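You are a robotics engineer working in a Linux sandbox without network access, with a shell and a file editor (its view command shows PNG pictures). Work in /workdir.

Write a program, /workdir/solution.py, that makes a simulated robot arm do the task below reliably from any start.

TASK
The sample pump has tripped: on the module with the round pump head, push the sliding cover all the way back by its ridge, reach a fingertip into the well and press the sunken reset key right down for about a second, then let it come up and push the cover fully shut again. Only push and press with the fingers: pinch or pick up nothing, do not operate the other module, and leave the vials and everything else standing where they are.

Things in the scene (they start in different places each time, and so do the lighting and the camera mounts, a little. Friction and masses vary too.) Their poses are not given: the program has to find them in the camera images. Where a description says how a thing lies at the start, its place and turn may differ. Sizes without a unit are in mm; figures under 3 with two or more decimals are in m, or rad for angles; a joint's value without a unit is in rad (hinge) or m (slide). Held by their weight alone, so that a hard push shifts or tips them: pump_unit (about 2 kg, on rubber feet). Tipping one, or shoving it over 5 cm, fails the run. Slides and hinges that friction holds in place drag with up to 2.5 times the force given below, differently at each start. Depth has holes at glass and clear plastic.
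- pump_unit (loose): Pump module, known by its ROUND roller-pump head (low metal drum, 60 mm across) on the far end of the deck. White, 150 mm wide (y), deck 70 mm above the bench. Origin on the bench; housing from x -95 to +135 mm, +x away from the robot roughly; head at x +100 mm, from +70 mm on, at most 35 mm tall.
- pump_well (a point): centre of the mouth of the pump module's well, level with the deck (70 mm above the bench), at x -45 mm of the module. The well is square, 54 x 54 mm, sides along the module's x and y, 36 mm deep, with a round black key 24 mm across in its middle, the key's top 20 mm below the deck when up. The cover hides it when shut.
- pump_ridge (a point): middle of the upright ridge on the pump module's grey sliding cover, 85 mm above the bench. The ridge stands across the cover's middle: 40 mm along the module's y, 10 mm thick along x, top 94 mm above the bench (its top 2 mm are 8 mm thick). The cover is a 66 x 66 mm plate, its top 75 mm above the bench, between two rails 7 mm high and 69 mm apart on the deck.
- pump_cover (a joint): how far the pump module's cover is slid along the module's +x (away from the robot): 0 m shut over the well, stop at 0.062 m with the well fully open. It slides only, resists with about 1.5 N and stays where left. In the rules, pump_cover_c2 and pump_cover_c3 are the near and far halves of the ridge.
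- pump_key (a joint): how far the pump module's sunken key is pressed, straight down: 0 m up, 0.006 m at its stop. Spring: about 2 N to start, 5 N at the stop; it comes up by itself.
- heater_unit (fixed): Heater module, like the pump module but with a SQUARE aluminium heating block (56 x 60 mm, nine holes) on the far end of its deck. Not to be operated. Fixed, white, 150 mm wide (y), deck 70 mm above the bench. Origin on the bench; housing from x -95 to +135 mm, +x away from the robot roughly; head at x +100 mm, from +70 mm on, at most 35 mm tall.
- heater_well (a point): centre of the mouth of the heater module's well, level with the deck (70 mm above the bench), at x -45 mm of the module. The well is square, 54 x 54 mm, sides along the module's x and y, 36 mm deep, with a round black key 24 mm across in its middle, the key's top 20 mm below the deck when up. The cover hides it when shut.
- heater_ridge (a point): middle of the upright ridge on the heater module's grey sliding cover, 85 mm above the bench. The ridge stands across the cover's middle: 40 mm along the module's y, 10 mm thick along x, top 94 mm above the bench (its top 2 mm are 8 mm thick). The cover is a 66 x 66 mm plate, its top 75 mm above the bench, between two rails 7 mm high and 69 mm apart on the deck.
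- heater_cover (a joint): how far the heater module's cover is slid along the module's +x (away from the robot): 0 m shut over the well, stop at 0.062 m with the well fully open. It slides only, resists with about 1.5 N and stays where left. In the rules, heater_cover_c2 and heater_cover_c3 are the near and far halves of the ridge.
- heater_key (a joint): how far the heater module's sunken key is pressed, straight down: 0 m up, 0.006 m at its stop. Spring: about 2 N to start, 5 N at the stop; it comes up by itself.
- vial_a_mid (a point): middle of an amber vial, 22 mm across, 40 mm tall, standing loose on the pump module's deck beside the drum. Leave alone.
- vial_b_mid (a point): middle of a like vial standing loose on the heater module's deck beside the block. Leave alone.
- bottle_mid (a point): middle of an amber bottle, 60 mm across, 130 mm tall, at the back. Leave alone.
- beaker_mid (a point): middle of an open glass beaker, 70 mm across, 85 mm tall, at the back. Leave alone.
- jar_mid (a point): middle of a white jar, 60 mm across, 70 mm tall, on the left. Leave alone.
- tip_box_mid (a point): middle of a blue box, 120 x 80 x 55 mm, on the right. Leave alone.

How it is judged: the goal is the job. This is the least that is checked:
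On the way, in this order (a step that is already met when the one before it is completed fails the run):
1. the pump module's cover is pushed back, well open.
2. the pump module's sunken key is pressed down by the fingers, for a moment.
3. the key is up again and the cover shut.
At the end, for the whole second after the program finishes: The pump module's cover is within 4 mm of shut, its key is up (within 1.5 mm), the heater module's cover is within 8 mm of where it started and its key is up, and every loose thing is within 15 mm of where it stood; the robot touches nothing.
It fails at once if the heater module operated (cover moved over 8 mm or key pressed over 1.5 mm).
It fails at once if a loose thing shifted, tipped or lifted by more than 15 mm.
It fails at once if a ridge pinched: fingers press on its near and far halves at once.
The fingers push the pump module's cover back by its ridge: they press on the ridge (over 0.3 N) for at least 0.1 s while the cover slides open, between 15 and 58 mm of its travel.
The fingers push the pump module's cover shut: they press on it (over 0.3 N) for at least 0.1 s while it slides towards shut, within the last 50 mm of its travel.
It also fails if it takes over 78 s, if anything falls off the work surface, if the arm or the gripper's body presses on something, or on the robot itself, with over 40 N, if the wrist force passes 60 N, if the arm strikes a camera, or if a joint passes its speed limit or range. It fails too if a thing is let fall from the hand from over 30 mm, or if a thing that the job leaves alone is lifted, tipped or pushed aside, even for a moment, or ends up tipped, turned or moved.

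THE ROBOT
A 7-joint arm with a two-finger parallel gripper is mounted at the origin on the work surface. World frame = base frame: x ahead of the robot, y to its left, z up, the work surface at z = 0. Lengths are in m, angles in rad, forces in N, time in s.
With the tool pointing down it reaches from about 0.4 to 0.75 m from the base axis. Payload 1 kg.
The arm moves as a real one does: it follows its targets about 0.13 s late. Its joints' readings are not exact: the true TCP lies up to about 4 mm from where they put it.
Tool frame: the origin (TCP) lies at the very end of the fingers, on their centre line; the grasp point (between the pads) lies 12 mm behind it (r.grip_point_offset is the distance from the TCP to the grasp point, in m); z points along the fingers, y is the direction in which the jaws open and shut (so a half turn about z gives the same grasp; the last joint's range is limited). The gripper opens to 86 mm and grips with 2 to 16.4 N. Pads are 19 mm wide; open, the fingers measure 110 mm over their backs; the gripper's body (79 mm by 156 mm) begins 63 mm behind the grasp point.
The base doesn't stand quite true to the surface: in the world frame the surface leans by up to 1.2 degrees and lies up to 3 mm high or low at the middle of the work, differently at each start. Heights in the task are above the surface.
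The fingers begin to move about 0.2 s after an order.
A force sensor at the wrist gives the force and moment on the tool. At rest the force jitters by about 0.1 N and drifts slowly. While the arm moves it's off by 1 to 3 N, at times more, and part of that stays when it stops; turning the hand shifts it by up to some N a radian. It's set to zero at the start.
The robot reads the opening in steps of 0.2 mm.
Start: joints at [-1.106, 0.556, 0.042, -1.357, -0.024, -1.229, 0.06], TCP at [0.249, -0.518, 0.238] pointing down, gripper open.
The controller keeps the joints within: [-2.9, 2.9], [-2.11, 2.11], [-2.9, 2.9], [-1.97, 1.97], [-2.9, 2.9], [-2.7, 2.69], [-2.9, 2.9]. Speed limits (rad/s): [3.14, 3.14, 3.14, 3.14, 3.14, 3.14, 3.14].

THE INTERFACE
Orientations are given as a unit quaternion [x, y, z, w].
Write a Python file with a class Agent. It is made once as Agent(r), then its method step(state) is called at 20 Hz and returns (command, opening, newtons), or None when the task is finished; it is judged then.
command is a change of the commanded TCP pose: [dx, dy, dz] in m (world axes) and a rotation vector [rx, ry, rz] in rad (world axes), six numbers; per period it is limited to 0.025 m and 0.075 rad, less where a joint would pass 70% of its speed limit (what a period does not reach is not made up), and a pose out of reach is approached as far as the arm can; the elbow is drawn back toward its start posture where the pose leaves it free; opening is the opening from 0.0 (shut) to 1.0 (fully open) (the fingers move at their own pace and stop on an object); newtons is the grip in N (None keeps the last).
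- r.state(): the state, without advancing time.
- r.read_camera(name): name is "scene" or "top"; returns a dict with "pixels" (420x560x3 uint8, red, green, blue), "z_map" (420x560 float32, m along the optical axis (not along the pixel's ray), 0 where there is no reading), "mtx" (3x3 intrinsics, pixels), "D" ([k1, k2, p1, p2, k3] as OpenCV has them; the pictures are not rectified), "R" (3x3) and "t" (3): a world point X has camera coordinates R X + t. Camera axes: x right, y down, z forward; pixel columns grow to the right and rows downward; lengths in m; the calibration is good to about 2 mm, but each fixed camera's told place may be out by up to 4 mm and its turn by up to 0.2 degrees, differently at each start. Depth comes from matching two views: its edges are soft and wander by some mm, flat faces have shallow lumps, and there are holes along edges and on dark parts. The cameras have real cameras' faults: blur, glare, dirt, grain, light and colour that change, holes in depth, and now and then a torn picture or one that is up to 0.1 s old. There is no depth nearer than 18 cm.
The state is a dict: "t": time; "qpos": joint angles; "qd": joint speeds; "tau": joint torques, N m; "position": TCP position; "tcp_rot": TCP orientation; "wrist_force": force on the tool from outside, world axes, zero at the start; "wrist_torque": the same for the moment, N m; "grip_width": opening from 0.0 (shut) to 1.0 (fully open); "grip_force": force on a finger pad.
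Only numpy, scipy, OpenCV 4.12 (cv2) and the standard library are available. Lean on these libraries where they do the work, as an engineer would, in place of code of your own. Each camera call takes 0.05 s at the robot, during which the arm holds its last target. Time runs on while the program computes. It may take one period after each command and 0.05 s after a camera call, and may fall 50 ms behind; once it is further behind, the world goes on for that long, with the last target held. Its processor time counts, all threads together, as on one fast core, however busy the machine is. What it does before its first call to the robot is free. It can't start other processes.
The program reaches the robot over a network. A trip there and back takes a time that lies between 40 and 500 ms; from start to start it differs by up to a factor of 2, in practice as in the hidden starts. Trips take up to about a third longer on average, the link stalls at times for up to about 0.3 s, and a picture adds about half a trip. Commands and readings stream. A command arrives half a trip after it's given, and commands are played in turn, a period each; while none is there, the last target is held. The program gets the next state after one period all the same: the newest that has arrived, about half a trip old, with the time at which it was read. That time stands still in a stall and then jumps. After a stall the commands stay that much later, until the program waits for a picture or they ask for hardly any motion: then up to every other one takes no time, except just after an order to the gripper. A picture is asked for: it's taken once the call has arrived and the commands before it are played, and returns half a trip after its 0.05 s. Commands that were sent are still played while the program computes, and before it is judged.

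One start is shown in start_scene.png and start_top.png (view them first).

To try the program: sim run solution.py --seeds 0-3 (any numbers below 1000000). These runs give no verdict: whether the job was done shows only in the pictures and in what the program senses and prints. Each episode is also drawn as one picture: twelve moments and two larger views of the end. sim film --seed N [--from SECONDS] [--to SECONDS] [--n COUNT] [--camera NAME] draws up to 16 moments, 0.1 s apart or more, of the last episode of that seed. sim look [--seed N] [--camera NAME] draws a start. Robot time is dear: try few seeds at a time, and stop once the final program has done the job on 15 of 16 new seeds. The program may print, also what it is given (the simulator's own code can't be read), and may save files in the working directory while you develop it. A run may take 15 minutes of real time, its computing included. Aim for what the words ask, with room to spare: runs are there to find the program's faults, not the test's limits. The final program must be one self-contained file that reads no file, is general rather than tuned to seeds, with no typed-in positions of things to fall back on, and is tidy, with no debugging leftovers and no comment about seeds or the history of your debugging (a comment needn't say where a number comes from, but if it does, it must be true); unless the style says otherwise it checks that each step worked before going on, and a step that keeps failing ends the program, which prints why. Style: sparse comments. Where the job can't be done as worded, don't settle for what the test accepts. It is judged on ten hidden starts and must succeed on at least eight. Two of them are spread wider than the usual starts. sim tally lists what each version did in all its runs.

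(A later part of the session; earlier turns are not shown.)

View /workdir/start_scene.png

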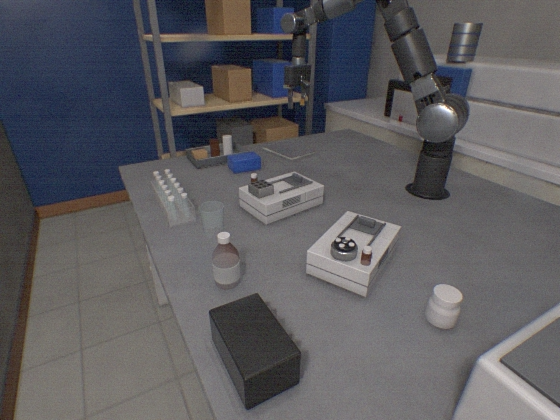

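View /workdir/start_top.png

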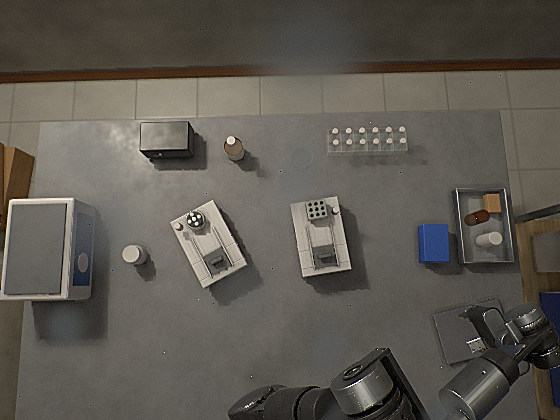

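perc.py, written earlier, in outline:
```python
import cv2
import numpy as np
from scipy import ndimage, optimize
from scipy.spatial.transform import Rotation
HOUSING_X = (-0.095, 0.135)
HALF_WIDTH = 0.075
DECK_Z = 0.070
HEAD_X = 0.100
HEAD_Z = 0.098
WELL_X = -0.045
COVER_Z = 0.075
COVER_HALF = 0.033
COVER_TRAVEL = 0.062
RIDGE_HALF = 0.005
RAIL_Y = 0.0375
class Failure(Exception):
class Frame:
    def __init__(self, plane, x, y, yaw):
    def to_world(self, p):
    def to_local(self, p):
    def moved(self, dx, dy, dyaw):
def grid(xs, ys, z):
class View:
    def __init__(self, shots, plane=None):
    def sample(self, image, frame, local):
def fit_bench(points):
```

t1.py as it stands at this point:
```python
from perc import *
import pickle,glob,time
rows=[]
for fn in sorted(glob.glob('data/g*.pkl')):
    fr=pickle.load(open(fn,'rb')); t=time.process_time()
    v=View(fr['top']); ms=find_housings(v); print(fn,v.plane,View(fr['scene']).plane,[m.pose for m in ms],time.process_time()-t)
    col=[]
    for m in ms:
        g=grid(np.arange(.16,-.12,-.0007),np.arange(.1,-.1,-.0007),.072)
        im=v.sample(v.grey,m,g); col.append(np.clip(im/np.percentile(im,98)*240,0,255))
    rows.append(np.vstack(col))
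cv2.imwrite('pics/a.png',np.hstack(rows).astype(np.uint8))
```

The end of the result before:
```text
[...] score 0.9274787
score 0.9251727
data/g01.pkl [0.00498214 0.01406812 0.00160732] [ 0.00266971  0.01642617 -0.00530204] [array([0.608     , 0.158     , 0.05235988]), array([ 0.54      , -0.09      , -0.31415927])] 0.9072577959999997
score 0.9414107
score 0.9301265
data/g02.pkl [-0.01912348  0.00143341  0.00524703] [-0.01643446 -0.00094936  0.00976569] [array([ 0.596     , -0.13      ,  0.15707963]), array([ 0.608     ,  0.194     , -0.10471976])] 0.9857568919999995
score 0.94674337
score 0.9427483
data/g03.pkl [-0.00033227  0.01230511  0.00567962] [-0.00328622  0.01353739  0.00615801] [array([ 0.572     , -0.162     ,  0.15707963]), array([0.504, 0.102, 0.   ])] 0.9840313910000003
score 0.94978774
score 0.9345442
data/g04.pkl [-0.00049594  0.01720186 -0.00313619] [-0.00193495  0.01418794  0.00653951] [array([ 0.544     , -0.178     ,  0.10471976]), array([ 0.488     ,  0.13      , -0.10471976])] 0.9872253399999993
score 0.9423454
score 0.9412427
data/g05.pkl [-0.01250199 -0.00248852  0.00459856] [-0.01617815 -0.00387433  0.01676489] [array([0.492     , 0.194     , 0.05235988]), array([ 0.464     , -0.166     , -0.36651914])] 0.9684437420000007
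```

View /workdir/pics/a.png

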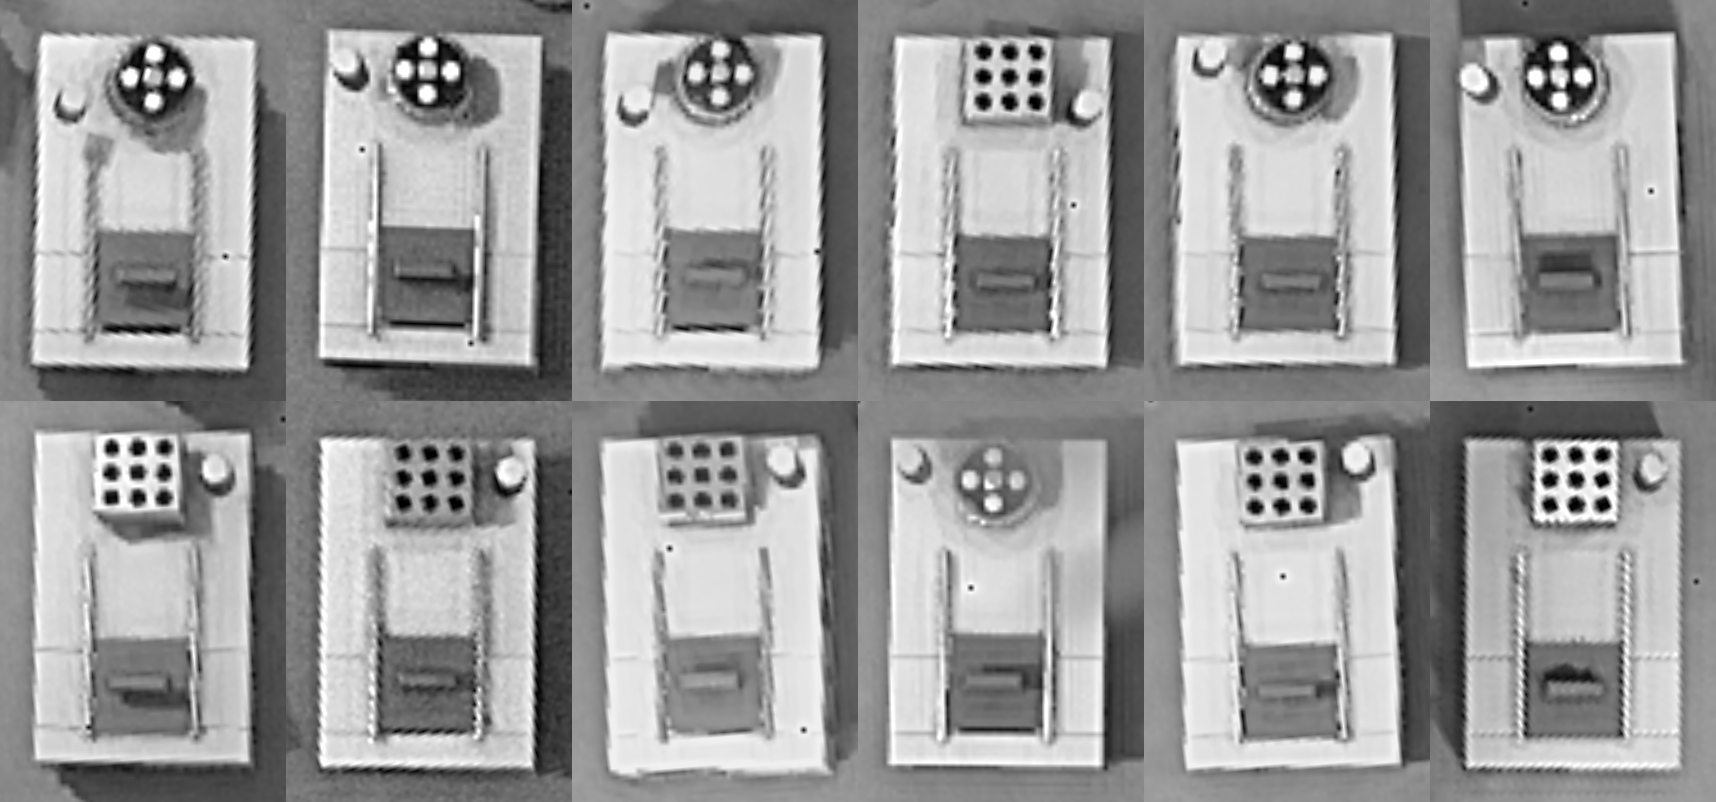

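```bash
cd /workdir; sed -i '$d' perc.py; cat >> perc.py <<'E'


def refine(view, frame):
    """Align the deck's outline with the bright-to-dark edges in the picture."""
    camera = frame.to_local(-view.R.T @ view.t)
    xs, ys = np.linspace(HOUSING_X[0] + 0.005, HOUSING_X[1] - 0.005, 45), np.linspace(-0.07, 0.07, 29)
    edges = [(grid(xs, [s * HALF_WIDTH], DECK_Z), [0, s, 0]) for s in (-1, 1)]
    edges += [(grid([HOUSING_X[0]], ys, DECK_Z), [-1, 0, 0]),
              (grid([HOUSING_X[1]], ys[np.abs(ys) > 0.035], DECK_Z), [1, 0, 0])]
    points, normals, weights = [], [], []
    for line, normal in edges:
        line = line.reshape(-1, 3)
        side_visible = (camera - line[0]) @ normal > 0
        points.append(line)
        normals.append(np.tile(normal, (len(line), 1)))
        weights.append(np.full(len(line), 0.5 if side_visible else 1.0))
    points, normals, weights = map(np.concatenate, (points, normals, weights))

    def cost(q, image, reach):
        inside, outside = view.sample(image, frame.moved(q[0], q[1], 10 * q[2]),
                                      np.array([points - reach * normals, points + reach * normals]))
        return -np.average(np.tanh(2 * (inside - outside) / (inside + outside + 1)), weights=weights)

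    q = np.zeros(3)
    for blur, reach in ((1.5, 0.004), (0.7, 0.002)):
        simplex = q + np.vstack([np.zeros(3), reach * np.eye(3)])
        q = optimize.minimize(cost, q, (ndimage.gaussian_filter(view.grey, blur), reach), "Nelder-Mead",
                              options={"initial_simplex": simplex, "xatol": 1e-4, "fatol": 1e-3}).x
    if DEBUG: print('refine', np.round(q*1000,1))
    return frame.moved(q[0], q[1], 10 * q[2])


def squareness(view, frame):
    """Two cues that are high for the heater's block and low for the drum: raised corners and nine dark holes."""
    span = np.arange(-0.030, 0.0301, 0.0015)
    patch = grid(HEAD_X + span, span, HEAD_Z)
    x, y = patch[..., 0] - HEAD_X, patch[..., 1]
    corners = (np.hypot(x, y) > 0.029) & (np.abs(x) < 0.026) & (np.abs(y) < 0.028)
    height = view.sample(view.height, frame, patch)[corners]
    raised = np.mean(height[~np.isnan(height)] > DECK_Z + 0.015) if np.isfinite(height).any() else 0.5
    holes = np.cos(2 * np.pi * x / 0.0175) + np.cos(2 * np.pi * y / 0.0175)
    inner = np.maximum(np.abs(x), np.abs(y)) < 0.025
    dark = -np.corrcoef(view.sample(view.grey, frame, patch)[inner], holes[inner])[0, 1]
    return raised, dark


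def cover_position(view, frame):
    """How far the cover is open, from the dark-to-bright step at its far edge."""
    opening = np.arange(-0.010, COVER_TRAVEL + 0.006, 0.0005)
    patch = grid(WELL_X + COVER_HALF + opening, np.linspace(-0.027, 0.027, 19), COVER_Z)
    profile = np.median(view.sample(view.grey, frame, patch), axis=1)
    return opening[np.argmax(ndimage.gaussian_filter1d(profile, 3, order=1))]
DEBUG=True
E
cat > t1.py <<'E'
from perc import *
import pickle,glob,time
rows=[]
for fn in sorted(glob.glob('data/g*.pkl')):
    fr=pickle.load(open(fn,'rb')); t=time.process_time()
    v=View(fr['top']); ms=[refine(v,m) for m in find_housings(v)]; print(fn,time.process_time()-t)
    vs=View(fr['scene'])
    col=[]
    for m in ms:
        print(m.pose, np.round(squareness(v,m),2), cover_position(v,m))
        m2=refine(vs,Frame(vs.plane,*m.pose))
        g=grid(np.arange(.16,-.12,-.0007),np.arange(.1,-.1,-.0007),.07)
        im=v.sample(v.grey,m,g); im=cv2.cvtColor(np.clip(im/np.percentile(im,98)*240,0,255).astype(np.uint8),cv2.COLOR_GRAY2BGR)
        px=lambda x,y:(int(round((.1-y)/.0007)),int(round((.16-x)/.0007)))
        cv2.rectangle(im,px(-.095,.075),px(.135,-.075),(0,0,255)); c=cover_position(v,m)
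        cv2.rectangle(im,px(-.078+c,.033),px(-.012+c,-.033),(0,255,0)); col.append(im)
    rows.append(np.vstack(col))
cv2.imwrite('pics/a.png',np.hstack(rows).astype(np.uint8))
E
python3 t1.py
```

View /workdir/pics/a.png

```text
score 0.95058787
score 0.93099344
refine [-1.4 -1.3 -2.1]
refine [ 2.7  0.9 -0.2]
data/g00.pkl 1.014638175
[ 0.58301471 -0.12763767  0.29285444] [ 0.03 -0.47] 0.011500000000000019
refine [ 3.4  6.3 -0.1]
[ 0.57873863  0.11076445 -0.05424133] [0.96 0.84] 0.0030000000000000113
refine [1.1 5.5 0.1]
score 0.9274787
score 0.9251727
refine [ 2.5  0.5 -2.9]
refine [-1.2  1.1 -0.5]
data/g01.pkl 1.0708966899999997
[0.61047194 0.15858053 0.02312162] [ 0.18 -0.47] 0.010000000000000018
refine [-5.4  5.9 -0.6]
[ 0.53922359 -0.08855456 -0.3195838 ] [0.84 0.83] 0.008500000000000016
refine [-5.5  4.6  0.2]
score 0.9414107
score 0.9301265
refine [ 0.9  1.1 -0.9]
refine [-0.7  1.6  2.2]
data/g02.pkl 1.0246049560000001
[ 0.59667671 -0.12874292  0.14846256] [ 0.12 -0.52] 0.009500000000000017
refine [ 3.8 -4.9  0.9]
[ 0.60751721  0.1956361  -0.08222773] [0.87 0.77] 0.008000000000000016
refine [ 6.4 -5.8  0.1]
score 0.94674337
score 0.9427483
refine [-0.3 -0.6 -0.9]
refine [-0.3  3.3 -1. ]
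data/g03.pkl 0.910893593
[ 0.57178817 -0.16263568  0.14777231] [0.79 0.86] 0.007000000000000015
refine [-8.  -1.9  2.2]
[ 0.50365115  0.10527502 -0.01015625] [ 0.12 -0.54] 0.009500000000000017
refine [-8.7 -3.3 -0.4]
score 0.94978774
score 0.9345442
refine [ 1.  -0.8  0.6]
refine [-1.  -1.5  2.5]
data/g04.pkl 0.9467990119999996
[ 0.5450335  -0.17871739  0.11030647] [ 0.2  -0.54] 0.0055000000000000136
refine [6.2 1.8 2. ]
[ 0.48686988  0.12858014 -0.0792878 ] [0.99 0.86] 0.002500000000000011
refine [4.8 1.8 0.5]
score 0.9423454
score 0.9412427
refine [0.5 1.8 2.4]
refine [-1.3  0.5 -0.2]
data/g05.pkl 1.0405026899999985
[0.49239664 0.19582502 0.07597022] [ 0.14 -0.54] 0.008000000000000016
refine [-4.3 -2.7 -0.1]
[ 0.46293379 -0.16507898 -0.36872938] [0.96 0.84] 0.004500000000000013
refine [-0.6 -1.8  1.1]
```

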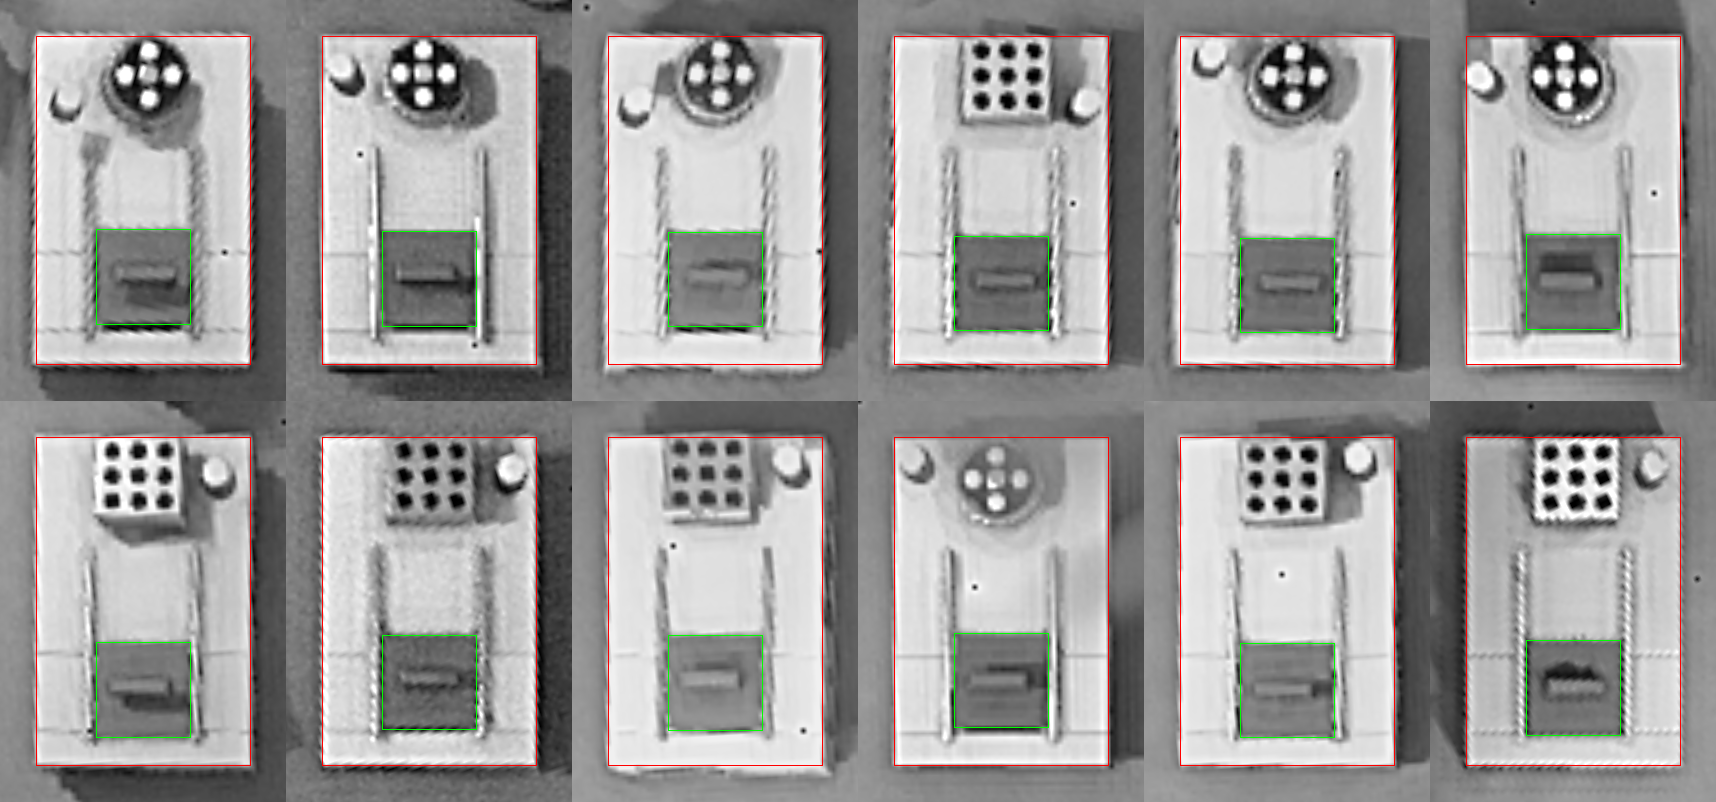

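```bash
cd /workdir; cp perc.py exp.py; cat >> exp.py <<'E'
import pickle
DT=0.05
class Agent:
    def __init__(s,r):
        s.r=r; s.g=s.run(); s.log=[]; s.tag=''; s.shots=[]
    def step(s,st):
        s.st=st
        if hasattr(s,'m'): s.log.append((s.tag,st,s.p.copy(),s.R.as_quat()))
        try: c=next(s.g)
        except StopIteration:
            pickle.dump((s.log,s.m.axes,s.m.origin,s.shots),open('data/exp.pkl','wb')); return None
        return c,0.0,16.0
    def cmd(s,p,R=None):
        R=s.R if R is None else R
        c=np.r_[p-s.p,(R*s.R.inv()).as_rotvec()]; s.p,s.R=p,R; return c
    def wait(s,T):
        for _ in range(int(T/DT)): yield np.zeros(6)
    def move(s,loc,T,R=None):
        p0,R0=s.p,s.R; p1=s.m.to_world(loc); rv=((R or R0)*R0.inv()).as_rotvec(); n=int(T/DT)
        for i in range(1,n+1):
            u=i/n; u=u**3*(10-15*u+6*u*u)
            yield s.cmd(p0+u*(p1-p0),Rotation.from_rotvec(u*rv)*R0)
    def probe(s,d,v,F,L):
        d=s.m.axes@d; f0=np.mean([l[1]['wrist_force'] for l in s.log[-5:]],0)
        for i in range(int(L/v/DT)):
            if -(s.st['wrist_force']-f0)@d>F: break
            yield s.cmd(s.p+d*v*DT)
    def run(s):
        v=View([s.r.read_camera('top') for _ in range(3)])
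        ms=[refine(v,m) for m in find_housings(v)]
        s.m=min(ms,key=lambda m:sum(squareness(v,m)))
        s.p=np.array(s.st['position']); s.R=Rotation.from_quat(s.st['tcp_rot'])
        R=Rotation.from_matrix(s.m.axes@np.diag([1,-1,-1]))
        s.tag='go'; yield from s.move([.035,0,.2],3.5,R); yield from s.wait(1)
        s.tag='down'; yield from s.move([.035,0,.1],1.5); yield from s.wait(1.5)
        s.tag='touch'; yield from s.probe([0,0,-1],.008,4,.045); yield from s.wait(1)
        z=s.m.to_local(s.st['position'])[2]
        s.shots.append(s.r.read_camera('scene'))
        s.tag='up'; yield from s.move([.035,0,z+.05],1); yield from s.move([-.08,0,z+.05],1.5); yield from s.move([-.08,0,z+.015],1);yield from s.wait(1)
        s.tag='push'; yield from s.probe([1,0,0],.015,7,.065);  yield from s.probe([1,0,0],.005,5,.03); yield from s.wait(1)
        s.shots.append(s.r.read_camera('scene'))
        s.tag='back'; yield from s.move([-.045,0,z+.015],1.5); yield from s.wait(1)
        s.tag='key'; yield from s.probe([0,0,-1],.008,7,.05); yield from s.wait(1)
        s.shots.append(s.r.read_camera('scene'))
        s.tag='out'; yield from s.move([-.045,0,z+.05],1.5); yield from s.wait(1)
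E
cat > show.py <<'E'
import pickle,numpy as np,sys
from scipy.spatial.transform import Rotation as Ro
np.set_printoptions(precision=1,suppress=True,floatmode='fixed',linewidth=200)
log,A,o,shots=pickle.load(open(sys.argv[1],'rb'))
for tag,st,p,q in log[::int(sys.argv[2])]:
    print('%-6s %5.2f'%(tag,st['t']),(p-o)@A*1e3,(st['position']-o)@A*1e3,st['wrist_force']@A,np.degrees((Ro.from_quat(st['tcp_rot'])*Ro.from_quat(q).inv()).as_rotvec()@A))
E
sim run exp.py --seeds 1; python3 show.py data/exp.pkl 3; ls pics
```

```text
seed 1: ran (39.2 s, 0.1 s of it while the program computed)
  peaks (forces smoothed over 0.04 s; joint_speed as a share of its limit): {'wrist_N': 20.93, 'joint_speed': 0.15}
  printed:
    score 0.93722725
    score 0.9319045
    refine [ 0.8  1.1 -0.9]
    refine [-0.7  1.6  2.2]
seed 1 drawn, picture: /workdir/pics/film_7_1.png
1 run
go      0.89 [-405.8 -328.5  229.0] [-405.8 -328.9  229.9] [-0.0 -0.2  0.7] [-0.1 -0.0 -0.0]
go      1.05 [-405.1 -327.9  229.0] [-405.8 -329.0  230.0] [-0.2 -0.2  1.3] [-0.1 -0.0 -0.1]
go      1.20 [-402.0 -325.7  228.8] [-405.8 -329.0  230.1] [-0.1 -0.1  1.0] [-0.1 -0.0 -0.6]
go      1.34 [-395.6 -320.8  228.3] [-405.8 -328.9  230.0] [ 0.3 -0.4  1.0] [-0.1 -0.0 -1.7]
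go      1.47 [-384.9 -312.9  227.6] [-403.5 -329.3  234.1] [0.4 0.4 0.4] [-0.6 -0.2 -3.2]
go      1.64 [-369.6 -301.5  226.6] [-396.4 -325.7  237.7] [-0.9  1.3  0.6] [-1.1 -0.3 -4.4]
go      1.77 [-349.7 -286.6  225.3] [-385.3 -317.9  237.2] [-0.7  0.5  0.9] [-1.0 -0.4 -6.0]
go      1.95 [-325.4 -268.5  223.7] [-366.9 -304.3  236.3] [1.8 0.8 0.4] [-1.0 -0.5 -7.0]
go      2.05 [-297.2 -247.6  221.9] [-354.7 -295.2  235.5] [-0.1  0.4  1.5] [-0.9 -0.5 -9.6]
go      2.25 [-265.9 -224.2  219.8] [-322.5 -271.5  233.5] [2.7 0.6 0.2] [-0.9 -0.6 -9.5]
go      2.39 [-232.2 -199.1  217.6] [-295.9 -251.7  231.9] [1.7 1.3 2.4] [ -0.8  -0.7 -10.6]
go      2.55 [-197.2 -173.0  215.3] [-262.8 -227.0  229.8] [ 1.2  1.8 -0.2] [ -0.7  -0.8 -10.9]
go      2.69 [-161.8 -146.7  213.0] [-231.0 -203.2  227.8] [1.5 0.5 2.1] [ -0.7  -0.9 -11.5]
go      2.84 [-127.2 -120.8  210.7] [-196.4 -176.9  228.0] [2.9 1.0 1.4] [ -0.7  -1.2 -11.5]
go      3.00 [-94.2 -96.3 208.5] [-162.6 -149.0  225.3] [0.3 2.0 0.6] [ -0.6  -1.2 -11.0]
go      3.15 [-63.8 -73.6 206.5] [-127.8 -123.4  223.3] [2.8 3.0 2.2] [ -0.6  -1.3 -10.3]
go      3.28 [-36.9 -53.6 204.7] [ -98.7 -101.7  221.2] [3.3 3.9 0.1] [-0.5 -1.3 -9.9]
go      3.45 [-14.0 -36.5 203.2] [-64.9 -76.2 218.9] [2.4 4.3 2.3] [-0.4 -1.3 -8.1]
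go      3.59 [  4.4 -22.8 202.0] [-39.1 -57.4 217.0] [ 2.3  4.4 -0.7] [-0.3 -1.3 -6.9]
go      3.73 [ 18.1 -12.6 201.1] [-16.7 -42.1 214.0] [3.2 5.0 0.4] [-0.2 -1.2 -5.6]
go      3.88 [ 27.3  -5.7 200.5] [  2.4 -28.5 211.7] [2.2 4.7 0.5] [-0.1 -1.2 -4.1]
go      4.05 [ 32.6  -1.8 200.2] [ 18.0 -17.3 210.5] [2.9 6.0 1.4] [-0.1 -1.2 -2.4]
go      4.18 [ 34.7  -0.2 200.0] [ 26.5 -10.9 209.9] [2.2 4.9 1.1] [-0.1 -1.2 -1.4]
go      4.32 [ 35.0   0.0 200.0] [ 32.8  -5.3 209.7] [3.1 4.8 0.8] [-0.0 -1.2 -0.4]
go      4.48 [ 35.0   0.0 200.0] [ 35.4  -4.4 209.8] [2.5 5.4 1.3] [-0.2 -1.2  0.1]
go      4.64 [ 35.0   0.0 200.0] [ 35.2  -4.9 209.7] [2.6 5.2 1.2] [-0.2 -1.2  0.0]
go      4.79 [ 35.0   0.0 200.0] [ 35.3  -4.7 209.7] [2.3 5.4 1.2] [-0.2 -1.2  0.0]
go      4.94 [ 35.0   0.0 200.0] [ 35.2  -4.7 209.7] [2.7 5.4 1.1] [-0.1 -1.2 -0.0]
go      5.08 [ 35.0   0.0 200.0] [ 35.2  -4.6 209.7] [2.4 5.5 1.2] [-0.1 -1.2 -0.0]
go      5.25 [ 35.0   0.0 200.0] [ 35.2  -4.6 209.7] [2.3 5.3 1.0] [-0.1 -1.2 -0.0]
down    5.35 [ 35.0   0.0 200.0] [ 35.2  -4.6 209.6] [2.5 5.3 1.0] [-0.1 -1.2 -0.0]
down    5.54 [ 35.0   0.0 198.1] [ 35.2  -4.6 209.6] [2.6 5.4 1.3] [-0.1 -1.2 -0.0]
down    5.68 [ 35.0   0.0 191.3] [ 35.2  -4.6 209.6] [2.5 5.3 1.1] [-0.1 -1.2 -0.0]
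down    5.83 [ 35.0   0.0 179.0] [ 34.7  -4.5 208.4] [2.0 5.3 1.2] [-0.1 -1.1 -0.0]
down    5.98 [ 35.0  -0.0 162.4] [ 37.8  -5.7 204.5] [1.7 4.7 1.5] [-0.2 -1.6 -0.1]
down    6.14 [ 35.0   0.0 143.8] [ 36.4  -5.0 190.6] [3.0 6.0 1.6] [-0.2 -1.3 -0.0]
down    6.28 [ 35.0  -0.0 126.2] [ 35.8  -4.8 174.7] [2.8 5.2 1.4] [-0.1 -1.2 -0.0]
down    6.45 [ 35.0  -0.0 112.2] [ 35.4  -4.6 154.0] [3.1 5.1 0.4] [-0.1 -1.2 -0.0]
down    6.60 [ 35.0  -0.0 103.5] [ 35.2  -4.5 136.3] [2.3 5.5 0.4] [-0.1 -1.2 -0.0]
down    6.75 [ 35.0  -0.0 100.3] [ 35.1  -4.5 122.3] [2.9 5.2 1.4] [-0.1 -1.1 -0.0]
down    6.89 [ 35.0  -0.0 100.0] [ 35.1  -4.5 114.0] [2.5 4.8 0.7] [-0.1 -1.2 -0.0]
down    7.04 [ 35.0  -0.0 100.0] [ 35.3  -4.6 110.4] [2.7 5.4 1.0] [-0.1 -1.2 -0.0]
down    7.19 [ 35.0  -0.0 100.0] [ 35.1  -4.6 109.8] [2.2 5.4 1.2] [-0.1 -1.2 -0.0]
down    7.30 [ 35.0  -0.0 100.0] [ 34.8  -4.5 109.5] [2.3 5.0 0.9] [-0.1 -1.1 -0.0]
down    7.49 [ 35.0  -0.0 100.0] [ 34.2  -4.2 108.9] [2.5 5.2 1.3] [-0.1 -1.1 -0.0]
down    7.64 [ 35.0  -0.0 100.0] [ 33.7  -4.0 108.6] [2.3 5.2 1.2] [-0.1 -1.0  0.0]
down    7.78 [ 35.0  -0.0 100.0] [ 34.1  -4.1 108.7] [2.6 5.1 1.5] [-0.1 -1.1  0.0]
down    7.92 [ 35.0  -0.0 100.0] [ 34.9  -4.5 109.3] [2.4 5.2 1.2] [-0.1 -1.2 -0.0]
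down    8.07 [ 35.0  -0.0 100.0] [ 35.1  -4.6 109.5] [2.4 5.6 1.1] [-0.1 -1.2 -0.0]
down    8.24 [ 35.0  -0.0 100.0] [ 35.3  -4.6 109.6] [2.4 5.3 1.2] [-0.1 -1.2 -0.0]
touch   8.38 [35.0 -0.0 99.6] [ 35.4  -4.7 109.6] [2.5 5.3 1.3] [-0.1 -1.2 -0.0]
touch   8.54 [35.0  0.0 98.4] [ 35.5  -4.7 109.6] [2.4 5.4 1.1] [-0.1 -1.2 -0.0]
touch   8.70 [35.0  0.0 97.2] [ 35.3  -4.7 109.3] [2.4 5.3 1.0] [-0.1 -1.2 -0.0]
touch   8.84 [35.0  0.0 96.0] [ 34.8  -4.5 108.2] [2.5 5.1 1.4] [-0.1 -1.1 -0.0]
touch   9.00 [35.0  0.0 94.8] [ 35.2  -4.7 107.1] [2.4 5.2 1.1] [-0.1 -1.2 -0.0]
touch   9.14 [35.0  0.0 93.6] [ 35.6  -4.8 106.2] [2.5 5.4 1.4] [-0.1 -1.2 -0.0]
touch   9.29 [35.0  0.0 92.4] [ 35.9  -4.9 105.1] [2.5 5.8 1.2] [-0.1 -1.3 -0.0]
touch   9.43 [35.0  0.0 91.2] [ 36.2  -5.0 104.2] [2.3 5.6 1.1] [-0.2 -1.3 -0.0]
touch   9.55 [35.0  0.0 90.0] [ 36.4  -5.0 103.3] [2.7 5.6 1.3] [-0.2 -1.3 -0.0]
touch   9.73 [35.0  0.0 88.8] [ 36.3  -5.0 101.8] [2.6 5.3 1.5] [-0.2 -1.3 -0.0]
touch   9.89 [35.0  0.0 87.6] [ 35.6  -4.7 100.0] [2.6 5.1 1.3] [-0.1 -1.2 -0.0]
touch  10.04 [35.0  0.0 86.4] [35.4 -4.7 98.7] [2.8 5.0 1.3] [-0.1 -1.2 -0.0]
touch  10.17 [35.0  0.0 85.2] [35.3 -4.7 97.6] [2.5 5.4 1.7] [-0.1 -1.2 -0.0]
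touch  10.33 [35.0  0.0 84.0] [35.3 -4.6 96.3] [2.7 5.1 1.2] [-0.1 -1.2 -0.0]
touch  10.49 [35.0  0.0 82.8] [35.2 -4.6 95.0] [2.7 5.2 1.2] [-0.1 -1.2 -0.0]
touch  10.62 [35.0  0.0 81.6] [35.2 -4.6 93.9] [2.9 5.2 0.9] [-0.1 -1.2 -0.0]
touch  10.79 [35.0  0.0 80.4] [35.2 -4.6 92.6] [2.5 5.5 1.3] [-0.1 -1.2 -0.0]
touch  10.92 [35.0  0.0 79.2] [35.2 -4.6 91.6] [2.8 5.5 1.4] [-0.1 -1.2 -0.0]
touch  11.08 [35.0  0.0 78.0] [35.2 -4.6 90.2] [2.1 5.4 1.8] [-0.1 -1.2 -0.0]
touch  11.25 [35.0  0.0 76.8] [35.2 -4.6 88.9] [2.7 5.3 1.4] [-0.1 -1.2 -0.0]
touch  11.35 [35.0  0.0 75.6] [35.2 -4.6 88.1] [2.8 5.6 1.1] [-0.1 -1.2 -0.0]
touch  11.53 [35.0  0.0 74.4] [35.2 -4.6 86.6] [2.6 4.9 1.3] [-0.1 -1.2 -0.0]
touch  11.69 [35.0  0.0 73.2] [35.2 -4.6 85.4] [2.3 5.3 0.9] [-0.1 -1.2 -0.0]
touch  11.82 [35.0  0.0 72.0] [35.2 -4.6 84.3] [2.6 5.3 1.2] [-0.1 -1.2 -0.0]
touch  11.97 [35.0  0.0 70.8] [35.2 -4.6 83.2] [2.7 4.8 1.3] [-0.1 -1.2 -0.0]
touch  12.15 [35.0  0.0 69.6] [35.2 -4.6 81.7] [2.5 5.4 1.0] [-0.1 -1.2 -0.0]
touch  12.29 [35.0  0.0 68.4] [35.2 -4.6 80.6] [2.6 5.3 1.5] [-0.1 -1.2 -0.0]
touch  12.40 [35.0  0.0 67.2] [35.2 -4.6 79.7] [2.5 5.0 1.6] [-0.1 -1.2 -0.0]
touch  12.59 [35.0  0.0 66.0] [35.2 -4.6 78.2] [2.8 5.8 1.4] [-0.1 -1.2 -0.0]
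touch  12.72 [35.0  0.0 64.8] [35.2 -4.6 77.2] [2.2 5.4 3.3] [-0.1 -1.2 -0.0]
touch  12.89 [35.0  0.0 63.6] [35.3 -4.7 77.1] [0.9 6.4 6.2] [-0.1 -1.2 -0.0]
touch  13.04 [35.0  0.0 63.6] [35.3 -4.7 77.0] [-0.1  7.2 10.1] [-0.2 -1.2 -0.0]
touch  13.19 [35.0  0.0 63.6] [35.3 -4.7 77.0] [-0.9  7.7 12.6] [-0.2 -1.2 -0.0]
touch  13.35 [35.0  0.0 63.6] [35.3 -4.7 77.0] [-0.8  7.8 13.1] [-0.2 -1.2 -0.0]
touch  13.46 [35.0  0.0 63.6] [35.3 -4.7 77.0] [-0.8  7.7 13.0] [-0.2 -1.2 -0.0]
touch  13.64 [35.0  0.0 63.6] [35.3 -4.7 77.0] [-0.9  7.7 13.0] [-0.2 -1.2 -0.0]
touch  13.80 [35.0  0.0 63.6] [35.3 -4.7 77.0] [-0.8  7.7 13.2] [-0.2 -1.2 -0.0]
up     14.26 [35.0  0.0 63.7] [35.3 -4.7 77.0] [-0.8  7.4 13.2] [-0.2 -1.2 -0.0]
up     14.39 [35.0  0.0 67.3] [35.3 -4.7 77.0] [-0.6  7.6 13.1] [-0.2 -1.2 -0.0]
up     14.57 [35.0  0.0 78.5] [35.3 -4.7 77.0] [-1.0  7.5 13.3] [-0.2 -1.2 -0.0]
up     14.70 [35.0  0.0 95.3] [35.2 -4.7 77.0] [ 1.2  6.9 12.0] [-0.2 -1.2  0.0]
up     14.87 [ 35.0   0.0 112.1] [28.7 -2.7 79.0] [0.9 5.2 0.1] [ 0.2 -0.1 -0.0]
up     15.01 [ 35.0   0.0 123.3] [ 33.1  -4.9 100.4] [2.6 4.2 2.4] [-0.2 -0.8 -0.0]
up     15.16 [ 35.0  -0.0 126.9] [ 34.4  -5.3 120.0] [2.3 4.8 1.2] [-0.3 -1.1 -0.0]
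up     15.31 [ 34.7  -0.0 127.0] [ 35.8  -3.1 132.0] [2.3 5.9 0.5] [-0.2 -1.2  0.1]
up     15.44 [ 30.9  -0.0 127.0] [ 35.1  -4.6 135.9] [2.5 5.0 1.6] [-0.2 -1.2 -0.0]
up     15.62 [ 21.0  -0.0 127.0] [ 34.9  -4.5 136.4] [2.4 5.3 0.7] [-0.1 -1.2  0.0]
up     15.76 [  4.9  -0.0 127.0] [ 33.8  -4.2 138.4] [2.9 5.7 0.5] [-0.1 -1.5  0.1]
up     15.91 [-15.3   0.0 127.0] [ 23.5  -1.4 136.8] [3.1 5.6 0.7] [ 0.1 -1.3  0.3]
up     16.05 [-36.7   0.0 127.0] [  8.1  -3.3 137.3] [2.3 4.7 0.3] [-0.0 -1.3  0.1]
up     16.21 [-55.9  -0.0 127.0] [-12.3  -2.9 137.7] [1.9 5.9 0.4] [-0.0 -1.3  0.2]
up     16.35 [-70.0   0.0 127.0] [-32.3  -3.3 138.1] [1.7 5.2 1.2] [-0.1 -1.4  0.2]
up     16.47 [-77.8  -0.0 127.0] [-47.6  -3.4 138.4] [ 2.3  5.5 -0.3] [-0.1 -1.4  0.2]
up     16.66 [-80.0  -0.0 127.0] [-67.0  -3.7 138.5] [2.0 4.9 1.2] [-0.1 -1.4  0.1]
up     16.81 [-80.0   0.0 126.7] [-76.1  -4.3 137.6] [2.3 5.6 1.0] [-0.1 -1.3  0.0]
up     16.96 [-80.0  -0.0 123.4] [-78.9  -4.4 137.0] [2.7 5.2 1.4] [-0.1 -1.2  0.0]
up     17.08 [-80.0  -0.0 115.9] [-79.4  -4.9 136.7] [2.5 5.2 1.1] [-0.1 -1.3 -0.0]
up     17.26 [-80.0  -0.0 106.2] [-79.2  -5.7 135.8] [2.2 5.1 1.0] [-0.2 -1.5 -0.1]
up     17.41 [-80.0  -0.0  97.7] [-79.3  -6.3 129.1] [2.0 4.7 0.8] [-0.3 -1.5 -0.2]
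up     17.52 [-80.0   0.0  92.9] [-80.1  -6.3 120.8] [3.1 5.4 1.0] [-0.2 -1.3 -0.2]
up     17.72 [-80.0   0.0  92.0] [-80.0  -5.0 107.9] [3.2 6.0 0.9] [-0.1 -1.2 -0.1]
up     17.86 [-80.0   0.0  92.0] [-80.0  -4.7 103.1] [3.3 5.4 1.4] [-0.1 -1.2 -0.0]
up     17.98 [-80.0   0.0  92.0] [-79.8  -4.7 101.9] [2.5 5.4 1.0] [-0.1 -1.2 -0.0]
up     18.15 [-80.0   0.0  92.0] [-79.7  -4.6 101.8] [2.5 5.3 1.1] [-0.1 -1.2 -0.0]
up     18.30 [-80.0   0.0  92.0] [-79.8  -4.6 101.7] [2.6 5.3 1.2] [-0.1 -1.2 -0.0]
up     18.47 [-80.0   0.0  92.0] [-80.0  -4.5 101.5] [2.4 5.2 1.5] [-0.1 -1.2 -0.0]
up     18.62 [-80.0   0.0  92.0] [-80.1  -4.5 101.5] [2.7 5.4 1.2] [-0.1 -1.2 -0.0]
push   18.77 [-79.2   0.0  92.0] [-80.2  -4.5 101.4] [2.6 5.5 1.3] [-0.1 -1.2 -0.0]
push   18.91 [-77.0   0.0  92.0] [-80.3  -4.4 101.3] [2.6 5.1 1.1] [-0.1 -1.1 -0.0]
push   19.06 [-74.7   0.0  92.0] [-80.3  -4.2 100.8] [2.3 5.1 1.0] [-0.1 -1.1  0.0]
push   19.21 [-72.5   0.0  92.0] [-78.1  -4.4 100.8] [2.3 5.1 1.2] [-0.1 -1.1  0.1]
push   19.32 [-70.2   0.0  92.0] [-75.9  -4.7 101.2] [2.5 4.9 1.1] [-0.1 -1.2 -0.0]
push   19.51 [-68.0   0.0  92.0] [-73.0  -5.1 101.5] [2.5 5.4 1.2] [-0.1 -1.2 -0.1]
push   19.65 [-65.7   0.0  92.0] [-71.0  -5.4 101.6] [2.1 5.3 1.2] [-0.1 -1.2 -0.2]
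push   19.80 [-63.5   0.0  92.0] [-69.0  -5.9 101.8] [2.8 4.7 1.2] [-0.2 -1.2 -0.2]
push   19.94 [-61.2   0.0  92.0] [-66.3  -5.2 101.7] [2.3 5.3 0.9] [-0.1 -1.2 -0.1]
push   20.07 [-59.0   0.0  92.0] [-64.1  -4.9 101.6] [1.8 5.3 1.2] [-0.1 -1.2 -0.1]
push   20.23 [-56.7   0.0  92.0] [-61.6  -4.7 101.6] [2.6 5.9 1.2] [-0.1 -1.2 -0.0]
push   20.41 [-54.5   0.0  92.0] [-58.9  -4.7 101.6] [2.3 5.5 0.8] [-0.1 -1.2 -0.0]
push   20.57 [-52.2   0.0  92.0] [-56.5  -4.6 101.6] [2.3 5.0 1.1] [-0.1 -1.2 -0.0]
push   20.69 [-50.0   0.0  92.0] [-54.7  -4.6 101.6] [2.2 5.1 1.3] [-0.1 -1.2 -0.0]
push   20.86 [-47.7   0.0  92.0] [-52.1  -4.6 101.6] [2.2 4.9 1.0] [-0.1 -1.2 -0.0]
push   21.01 [-45.5   0.0  92.0] [-49.9  -4.6 101.6] [2.5 5.7 1.2] [-0.1 -1.2 -0.0]
push   21.17 [-43.2   0.0  92.0] [-47.5  -4.6 101.6] [2.3 5.4 0.8] [-0.1 -1.2 -0.0]
push   21.31 [-41.0   0.0  92.0] [-45.5  -4.7 101.6] [2.1 5.3 1.3] [-0.1 -1.2 -0.0]
push   21.44 [-38.7   0.0  92.0] [-43.7  -4.7 101.6] [1.7 5.1 1.7] [-0.1 -1.1 -0.0]
push   21.61 [-36.5   0.0  92.0] [-41.5  -4.8 101.7] [0.9 5.1 2.5] [-0.1 -1.1 -0.0]
push   21.75 [-34.2   0.0  92.0] [-39.6  -4.9 101.7] [0.6 5.2 3.0] [-0.1 -1.1 -0.0]
push   21.91 [-32.0   0.0  92.0] [-37.3  -5.0 101.7] [-0.5  5.1  3.5] [-0.1 -1.1 -0.0]
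push   22.06 [-29.7   0.0  92.0] [-34.5  -5.0 101.7] [0.3 5.0 3.5] [-0.1 -1.1 -0.0]
push   22.19 [-27.5   0.0  92.0] [-32.3  -5.0 101.7] [0.3 5.3 3.6] [-0.1 -1.2 -0.0]
push   22.35 [-25.2   0.0  92.0] [-30.0  -5.0 101.7] [-0.1  4.7  4.1] [-0.2 -1.2 -0.0]
push   22.50 [-23.0   0.0  92.0] [-27.6  -5.0 101.7] [-0.3  4.7  4.1] [-0.2 -1.2 -0.0]
push   22.63 [-20.7   0.0  92.0] [-25.6  -5.0 101.7] [-0.2  4.4  4.3] [-0.2 -1.2 -0.0]
push   22.81 [-18.5   0.0  92.0] [-23.0  -5.0 101.7] [0.4 4.6 4.2] [-0.2 -1.2 -0.0]
push   22.97 [-16.2   0.0  92.0] [-20.6  -5.0 101.7] [0.4 4.6 4.5] [-0.2 -1.2 -0.0]
push   23.11 [-15.0   0.0  92.0] [-18.5  -5.0 101.7] [-0.1  4.6  3.8] [-0.2 -1.2 -0.0]
push   23.25 [-14.2   0.0  92.0] [-16.4  -5.0 101.7] [0.1 4.0 4.5] [-0.2 -1.2 -0.0]
push   23.39 [-13.5   0.0  92.0] [-14.9  -5.0 101.7] [0.1 3.9 4.6] [-0.2 -1.2 -0.0]
push   23.56 [-12.7   0.0  92.0] [-14.1  -5.0 101.7] [0.0 4.0 4.5] [-0.2 -1.2 -0.0]
push   23.70 [-12.0   0.0  92.0] [-13.4  -5.0 101.7] [0.2 3.9 4.4] [-0.2 -1.2 -0.0]
push   23.86 [-11.2   0.0  92.0] [-12.6  -5.0 101.7] [0.0 3.7 4.8] [-0.2 -1.2 -0.0]
push   24.00 [-10.5   0.0  92.0] [-11.9  -5.0 101.7] [0.4 4.0 4.8] [-0.2 -1.2 -0.0]
push   24.16 [-9.7  0.0 92.0] [-11.1  -5.0 101.7] [-0.1  3.4  5.0] [-0.1 -1.2 -0.0]
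push   24.31 [-9.0  0.0 92.0] [-10.4  -5.0 101.7] [0.3 3.1 5.1] [-0.1 -1.2 -0.0]
push   24.46 [-8.2  0.0 92.0] [ -9.6  -5.0 101.7] [0.2 3.2 5.2] [-0.1 -1.2 -0.0]
push   24.60 [-7.5  0.0 92.0] [ -8.9  -5.0 101.7] [0.0 3.2 5.0] [-0.1 -1.2 -0.0]
push   24.72 [-6.7  0.0 92.0] [ -8.3  -5.0 101.7] [0.3 3.4 5.2] [-0.1 -1.2 -0.0]
push   24.88 [-6.0  0.0 92.0] [ -7.5  -5.0 101.7] [0.2 3.0 5.3] [-0.1 -1.2 -0.0]
push   25.04 [-5.2  0.0 92.0] [ -6.7  -5.0 101.7] [0.2 3.1 5.5] [-0.1 -1.2 -0.0]
push   25.21 [-4.5  0.0 92.0] [ -5.9  -5.0 101.7] [0.2 3.1 5.6] [-0.1 -1.2 -0.0]
push   25.36 [-3.7  0.0 92.0] [ -5.1  -5.0 101.7] [0.3 3.3 5.2] [-0.1 -1.2 -0.0]
push   25.49 [-3.0  0.0 92.0] [ -4.4  -5.0 101.7] [0.2 3.0 5.1] [-0.1 -1.2 -0.0]
push   25.67 [-2.2  0.0 92.0] [ -3.6  -5.0 101.7] [0.4 3.0 5.3] [-0.1 -1.2 -0.0]
push   25.80 [-1.5  0.0 92.0] [ -2.9  -5.0 101.8] [0.2 3.2 5.3] [-0.1 -1.2 -0.0]
push   25.95 [-0.7  0.0 92.0] [ -2.1  -5.0 101.8] [0.4 3.3 5.7] [-0.1 -1.2 -0.0]
push   26.11 [ 0.0  0.0 92.0] [ -1.3  -5.0 101.8] [0.4 2.7 5.2] [-0.2 -1.2 -0.0]
push   26.26 [ 0.8  0.0 92.0] [ -0.5  -5.0 101.8] [0.5 2.8 5.1] [-0.2 -1.2 -0.0]
push   26.41 [ 1.5  0.0 92.0] [  0.2  -5.0 101.8] [0.0 2.7 5.1] [-0.2 -1.2 -0.0]
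push   26.56 [ 2.3  0.0 92.0] [  1.0  -5.0 101.8] [-0.0  2.6  4.9] [-0.2 -1.2 -0.0]
push   26.68 [ 3.0  0.0 92.0] [  1.5  -5.0 101.8] [0.1 2.6 5.5] [-0.2 -1.2 -0.0]
push   26.80 [ 3.8  0.0 92.0] [  2.2  -5.0 101.8] [-0.1  2.6  5.6] [-0.2 -1.2 -0.0]
push   27.00 [ 4.5  0.0 92.0] [  3.2  -5.0 101.8] [0.3 2.7 5.6] [-0.2 -1.2 -0.0]
push   27.14 [ 5.3  0.0 92.0] [  3.6  -5.0 101.8] [0.2 2.8 5.3] [-0.2 -1.2 -0.0]
push   27.29 [ 6.0  0.0 92.0] [  4.3  -5.0 101.8] [0.3 2.9 5.3] [-0.2 -1.2 -0.0]
push   27.47 [ 6.8 -0.0 92.0] [  5.2  -5.0 101.8] [-0.0  2.9  5.3] [-0.2 -1.2 -0.0]
push   27.61 [ 7.5 -0.0 92.0] [  5.9  -5.0 101.8] [0.4 3.0 5.6] [-0.2 -1.2 -0.0]
push   27.77 [ 8.3 -0.0 92.0] [  6.7  -5.0 101.8] [0.0 3.0 5.5] [-0.2 -1.2 -0.0]
push   27.91 [ 9.0 -0.0 92.0] [  7.4  -5.0 101.8] [0.1 2.9 5.5] [-0.2 -1.2 -0.0]
push   28.05 [ 9.8 -0.0 92.0] [  8.1  -5.1 101.8] [0.4 3.1 5.5] [-0.2 -1.2 -0.0]
push   28.22 [10.5 -0.0 92.0] [  8.9  -5.1 101.8] [0.3 3.3 5.6] [-0.2 -1.2 -0.0]
push   28.35 [11.3 -0.0 92.0] [  9.6  -5.1 101.8] [0.5 2.8 5.5] [-0.2 -1.2 -0.0]
push   28.47 [12.0 -0.0 92.0] [ 10.2  -5.1 101.8] [0.5 2.8 5.7] [-0.2 -1.2 -0.0]
push   28.65 [12.8 -0.0 92.0] [ 11.1  -5.1 101.8] [-0.1  2.7  5.8] [-0.2 -1.2 -0.0]
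push   28.81 [13.5 -0.0 92.0] [ 11.9  -5.1 101.8] [0.5 2.9 5.7] [-0.2 -1.2 -0.0]
push   28.96 [14.3 -0.0 92.0] [ 12.6  -5.1 101.8] [0.3 3.0 5.8] [-0.2 -1.2 -0.0]
push   29.09 [14.5 -0.0 92.0] [ 13.3  -5.1 101.8] [0.4 3.0 5.6] [-0.2 -1.2 -0.0]
push   29.27 [14.5 -0.0 92.0] [ 14.2  -5.1 101.8] [0.1 3.0 5.6] [-0.2 -1.2 -0.0]
push   29.40 [14.5 -0.0 92.0] [ 14.7  -5.1 101.8] [0.1 3.2 5.9] [-0.2 -1.2 -0.0]
push   29.56 [14.5 -0.0 92.0] [ 14.7  -5.1 101.8] [0.3 3.1 5.9] [-0.2 -1.2 -0.0]
push   29.70 [14.5 -0.0 92.0] [ 14.7  -5.1 101.8] [0.0 3.0 5.7] [-0.2 -1.2 -0.0]
push   29.85 [14.5 -0.0 92.0] [ 14.7  -5.1 101.8] [0.1 3.0 6.0] [-0.2 -1.2 -0.0]
push   30.01 [14.5 -0.0 92.0] [ 14.7  -5.1 101.8] [0.0 3.1 6.1] [-0.2 -1.2 -0.0]
back   30.47 [14.0 -0.0 92.0] [ 14.7  -5.1 101.8] [0.0 2.9 6.0] [-0.2 -1.2 -0.0]
back   30.62 [11.1 -0.0 92.0] [ 14.7  -5.1 101.8] [-0.0  2.9  6.0] [-0.2 -1.2 -0.0]
back   30.77 [ 4.8 -0.0 92.0] [ 14.7  -5.1 101.8] [-0.1  2.9  5.8] [-0.2 -1.2 -0.0]
back   30.88 [-4.4 -0.0 92.0] [ 14.7  -5.1 101.7] [ 0.1  3.2 10.6] [-0.2 -1.3  0.0]
back   31.07 [-15.2  -0.0  92.0] [ 13.6  -4.5 101.6] [5.8 0.4 8.2] [-0.5 -2.0  0.4]
back   31.23 [-26.1  -0.0  92.0] [  4.8  -3.2 101.6] [4.8 1.0 8.3] [-0.5 -2.0  0.5]
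back   31.37 [-35.3  -0.0  92.0] [ -3.2  -1.8 101.5] [5.0 1.6 8.8] [-0.4 -2.0  0.7]
back   31.52 [-41.6  -0.0  92.0] [-12.9  -1.7 101.5] [4.9 1.8 7.6] [-0.4 -2.0  0.7]
back   31.68 [-44.5  -0.0  92.0] [-23.3  -1.6 101.5] [4.7 0.9 6.5] [-0.4 -2.0  0.7]
back   31.81 [-45.0  -0.0  92.0] [-28.9  -1.5 101.5] [4.3 1.4 6.7] [-0.4 -1.9  0.7]
back   31.98 [-45.0  -0.0  92.0] [-33.0  -1.5 101.5] [4.7 1.7 6.7] [-0.4 -1.9  0.7]
back   32.12 [-45.0  -0.0  92.0] [-33.7  -1.5 101.5] [4.8 1.4 7.0] [-0.4 -1.9  0.7]
back   32.28 [-45.0  -0.0  92.0] [-33.8  -1.5 101.5] [4.7 1.8 7.1] [-0.4 -1.9  0.7]
back   32.42 [-45.0  -0.0  92.0] [-33.9  -1.5 101.5] [4.7 2.0 7.1] [-0.3 -1.9  0.7]
back   32.58 [-45.0  -0.0  92.0] [-33.9  -1.5 101.5] [4.8 2.0 7.2] [-0.3 -1.9  0.7]
back   32.73 [-45.0  -0.0  92.0] [-34.0  -1.5 101.5] [4.5 2.0 7.2] [-0.3 -1.9  0.7]
key    32.87 [-45.0  -0.0  91.6] [-34.1  -1.5 101.5] [4.8 2.4 7.3] [-0.3 -1.9  0.7]
key    33.03 [-45.0   0.0  90.4] [-34.2  -1.5 101.5] [4.7 2.3 7.3] [-0.3 -1.9  0.6]
key    33.17 [-45.0   0.0  89.2] [-34.2  -1.5 101.5] [4.3 2.6 7.7] [-0.3 -1.9  0.6]
key    33.33 [-45.0   0.0  88.0] [-34.2  -1.6 101.4] [3.8 3.1 8.9] [-0.3 -2.0  0.6]
key    33.47 [-45.0   0.0  86.8] [-34.2  -1.6 101.4] [ 3.3  3.7 10.3] [-0.3 -2.0  0.6]
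key    33.62 [-45.0   0.0  85.6] [-34.1  -1.6 101.4] [ 2.6  4.3 11.8] [-0.3 -2.1  0.6]
key    33.74 [-45.0   0.0  84.4] [-34.1  -1.6 101.3] [ 2.2  4.7 12.7] [-0.3 -2.1  0.6]
key    33.93 [-45.0   0.0  83.2] [-34.1  -1.6 101.3] [ 1.4  5.2 14.8] [-0.3 -2.2  0.6]
key    34.08 [-45.0   0.0  83.2] [-34.1  -1.6 101.2] [ 0.6  5.8 17.6] [-0.3 -2.2  0.6]
key    34.23 [-45.0   0.0  83.2] [-33.5  -1.7 101.2] [ 0.1  6.5 20.6] [-0.3 -2.3  0.6]
key    34.38 [-45.0   0.0  83.2] [-33.4  -1.7 101.1] [ 0.1  6.7 20.8] [-0.3 -2.3  0.6]
key    34.52 [-45.0   0.0  83.2] [-33.4  -1.7 101.1] [ 0.2  6.9 20.8] [-0.3 -2.3  0.5]
key    34.67 [-45.0   0.0  83.2] [-33.4  -1.7 101.1] [ 0.2  7.0 21.1] [-0.3 -2.3  0.5]
key    34.83 [-45.0   0.0  83.2] [-33.4  -1.7 101.1] [ 0.4  7.0 20.8] [-0.3 -2.3  0.5]
out    35.24 [-45.0   0.0  83.2] [-33.4  -1.7 101.1] [ 0.4  7.3 21.3] [-0.3 -2.3  0.5]
out    35.41 [-45.0   0.0  84.0] [-33.4  -1.7 101.1] [ 0.6  7.2 21.3] [-0.3 -2.3  0.5]
out    35.56 [-45.0   0.0  87.0] [-33.4  -1.7 101.1] [ 0.5  7.0 21.3] [-0.3 -2.3  0.5]
out    35.70 [-45.0   0.0  92.4] [-33.4  -1.7 101.1] [ 0.5  6.9 21.0] [-0.3 -2.3  0.5]
out    35.86 [-45.0   0.0  99.7] [-33.5  -1.6 101.2] [ 2.5  6.0 19.1] [-0.3 -2.3  0.5]
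out    35.99 [-45.0   0.0 107.8] [-34.8  -1.6 101.4] [ 4.5  3.2 10.3] [-0.2 -2.1  0.5]
out    36.16 [-45.0   0.0 115.5] [-43.2   3.6 102.6] [ 1.8  6.7 -0.5] [ 0.5 -0.7  0.5]
out    36.30 [-45.0  -0.0 121.6] [-43.5  -0.5 113.8] [2.5 4.6 1.0] [ 0.1 -1.0  0.3]
out    36.46 [-45.0  -0.0 125.4] [-43.1  -0.7 124.1] [2.6 4.9 1.7] [ 0.0 -1.2  0.3]
out    36.62 [-45.0  -0.0 126.9] [-44.1  -3.1 131.2] [2.0 5.3 1.1] [-0.1 -1.2  0.1]
out    36.76 [-45.0  -0.0 127.0] [-44.4  -3.8 134.8] [2.4 5.3 1.3] [-0.1 -1.2  0.0]
out    36.92 [-45.0  -0.0 127.0] [-44.7  -4.3 136.3] [2.1 5.1 1.1] [-0.1 -1.2 -0.0]
out    37.07 [-45.0  -0.0 127.0] [-44.8  -4.3 136.4] [2.5 5.3 1.2] [-0.1 -1.2 -0.1]
out    37.20 [-45.0  -0.0 127.0] [-44.8  -4.3 136.5] [2.7 5.2 1.0] [-0.1 -1.2 -0.1]
out    37.37 [-45.0  -0.0 127.0] [-44.8  -4.4 136.6] [2.6 5.5 1.3] [-0.1 -1.2 -0.1]
out    37.52 [-45.0  -0.0 127.0] [-44.7  -4.4 136.6] [2.4 5.2 1.2] [-0.1 -1.2 -0.1]
out    37.65 [-45.0  -0.0 127.0] [-44.8  -4.6 136.6] [2.6 5.2 1.1] [-0.1 -1.2 -0.0]
a.png
b.png
film_7_1.png
v0.png
v1.png
v2.png
v3.png
v4.png
v5.png
```

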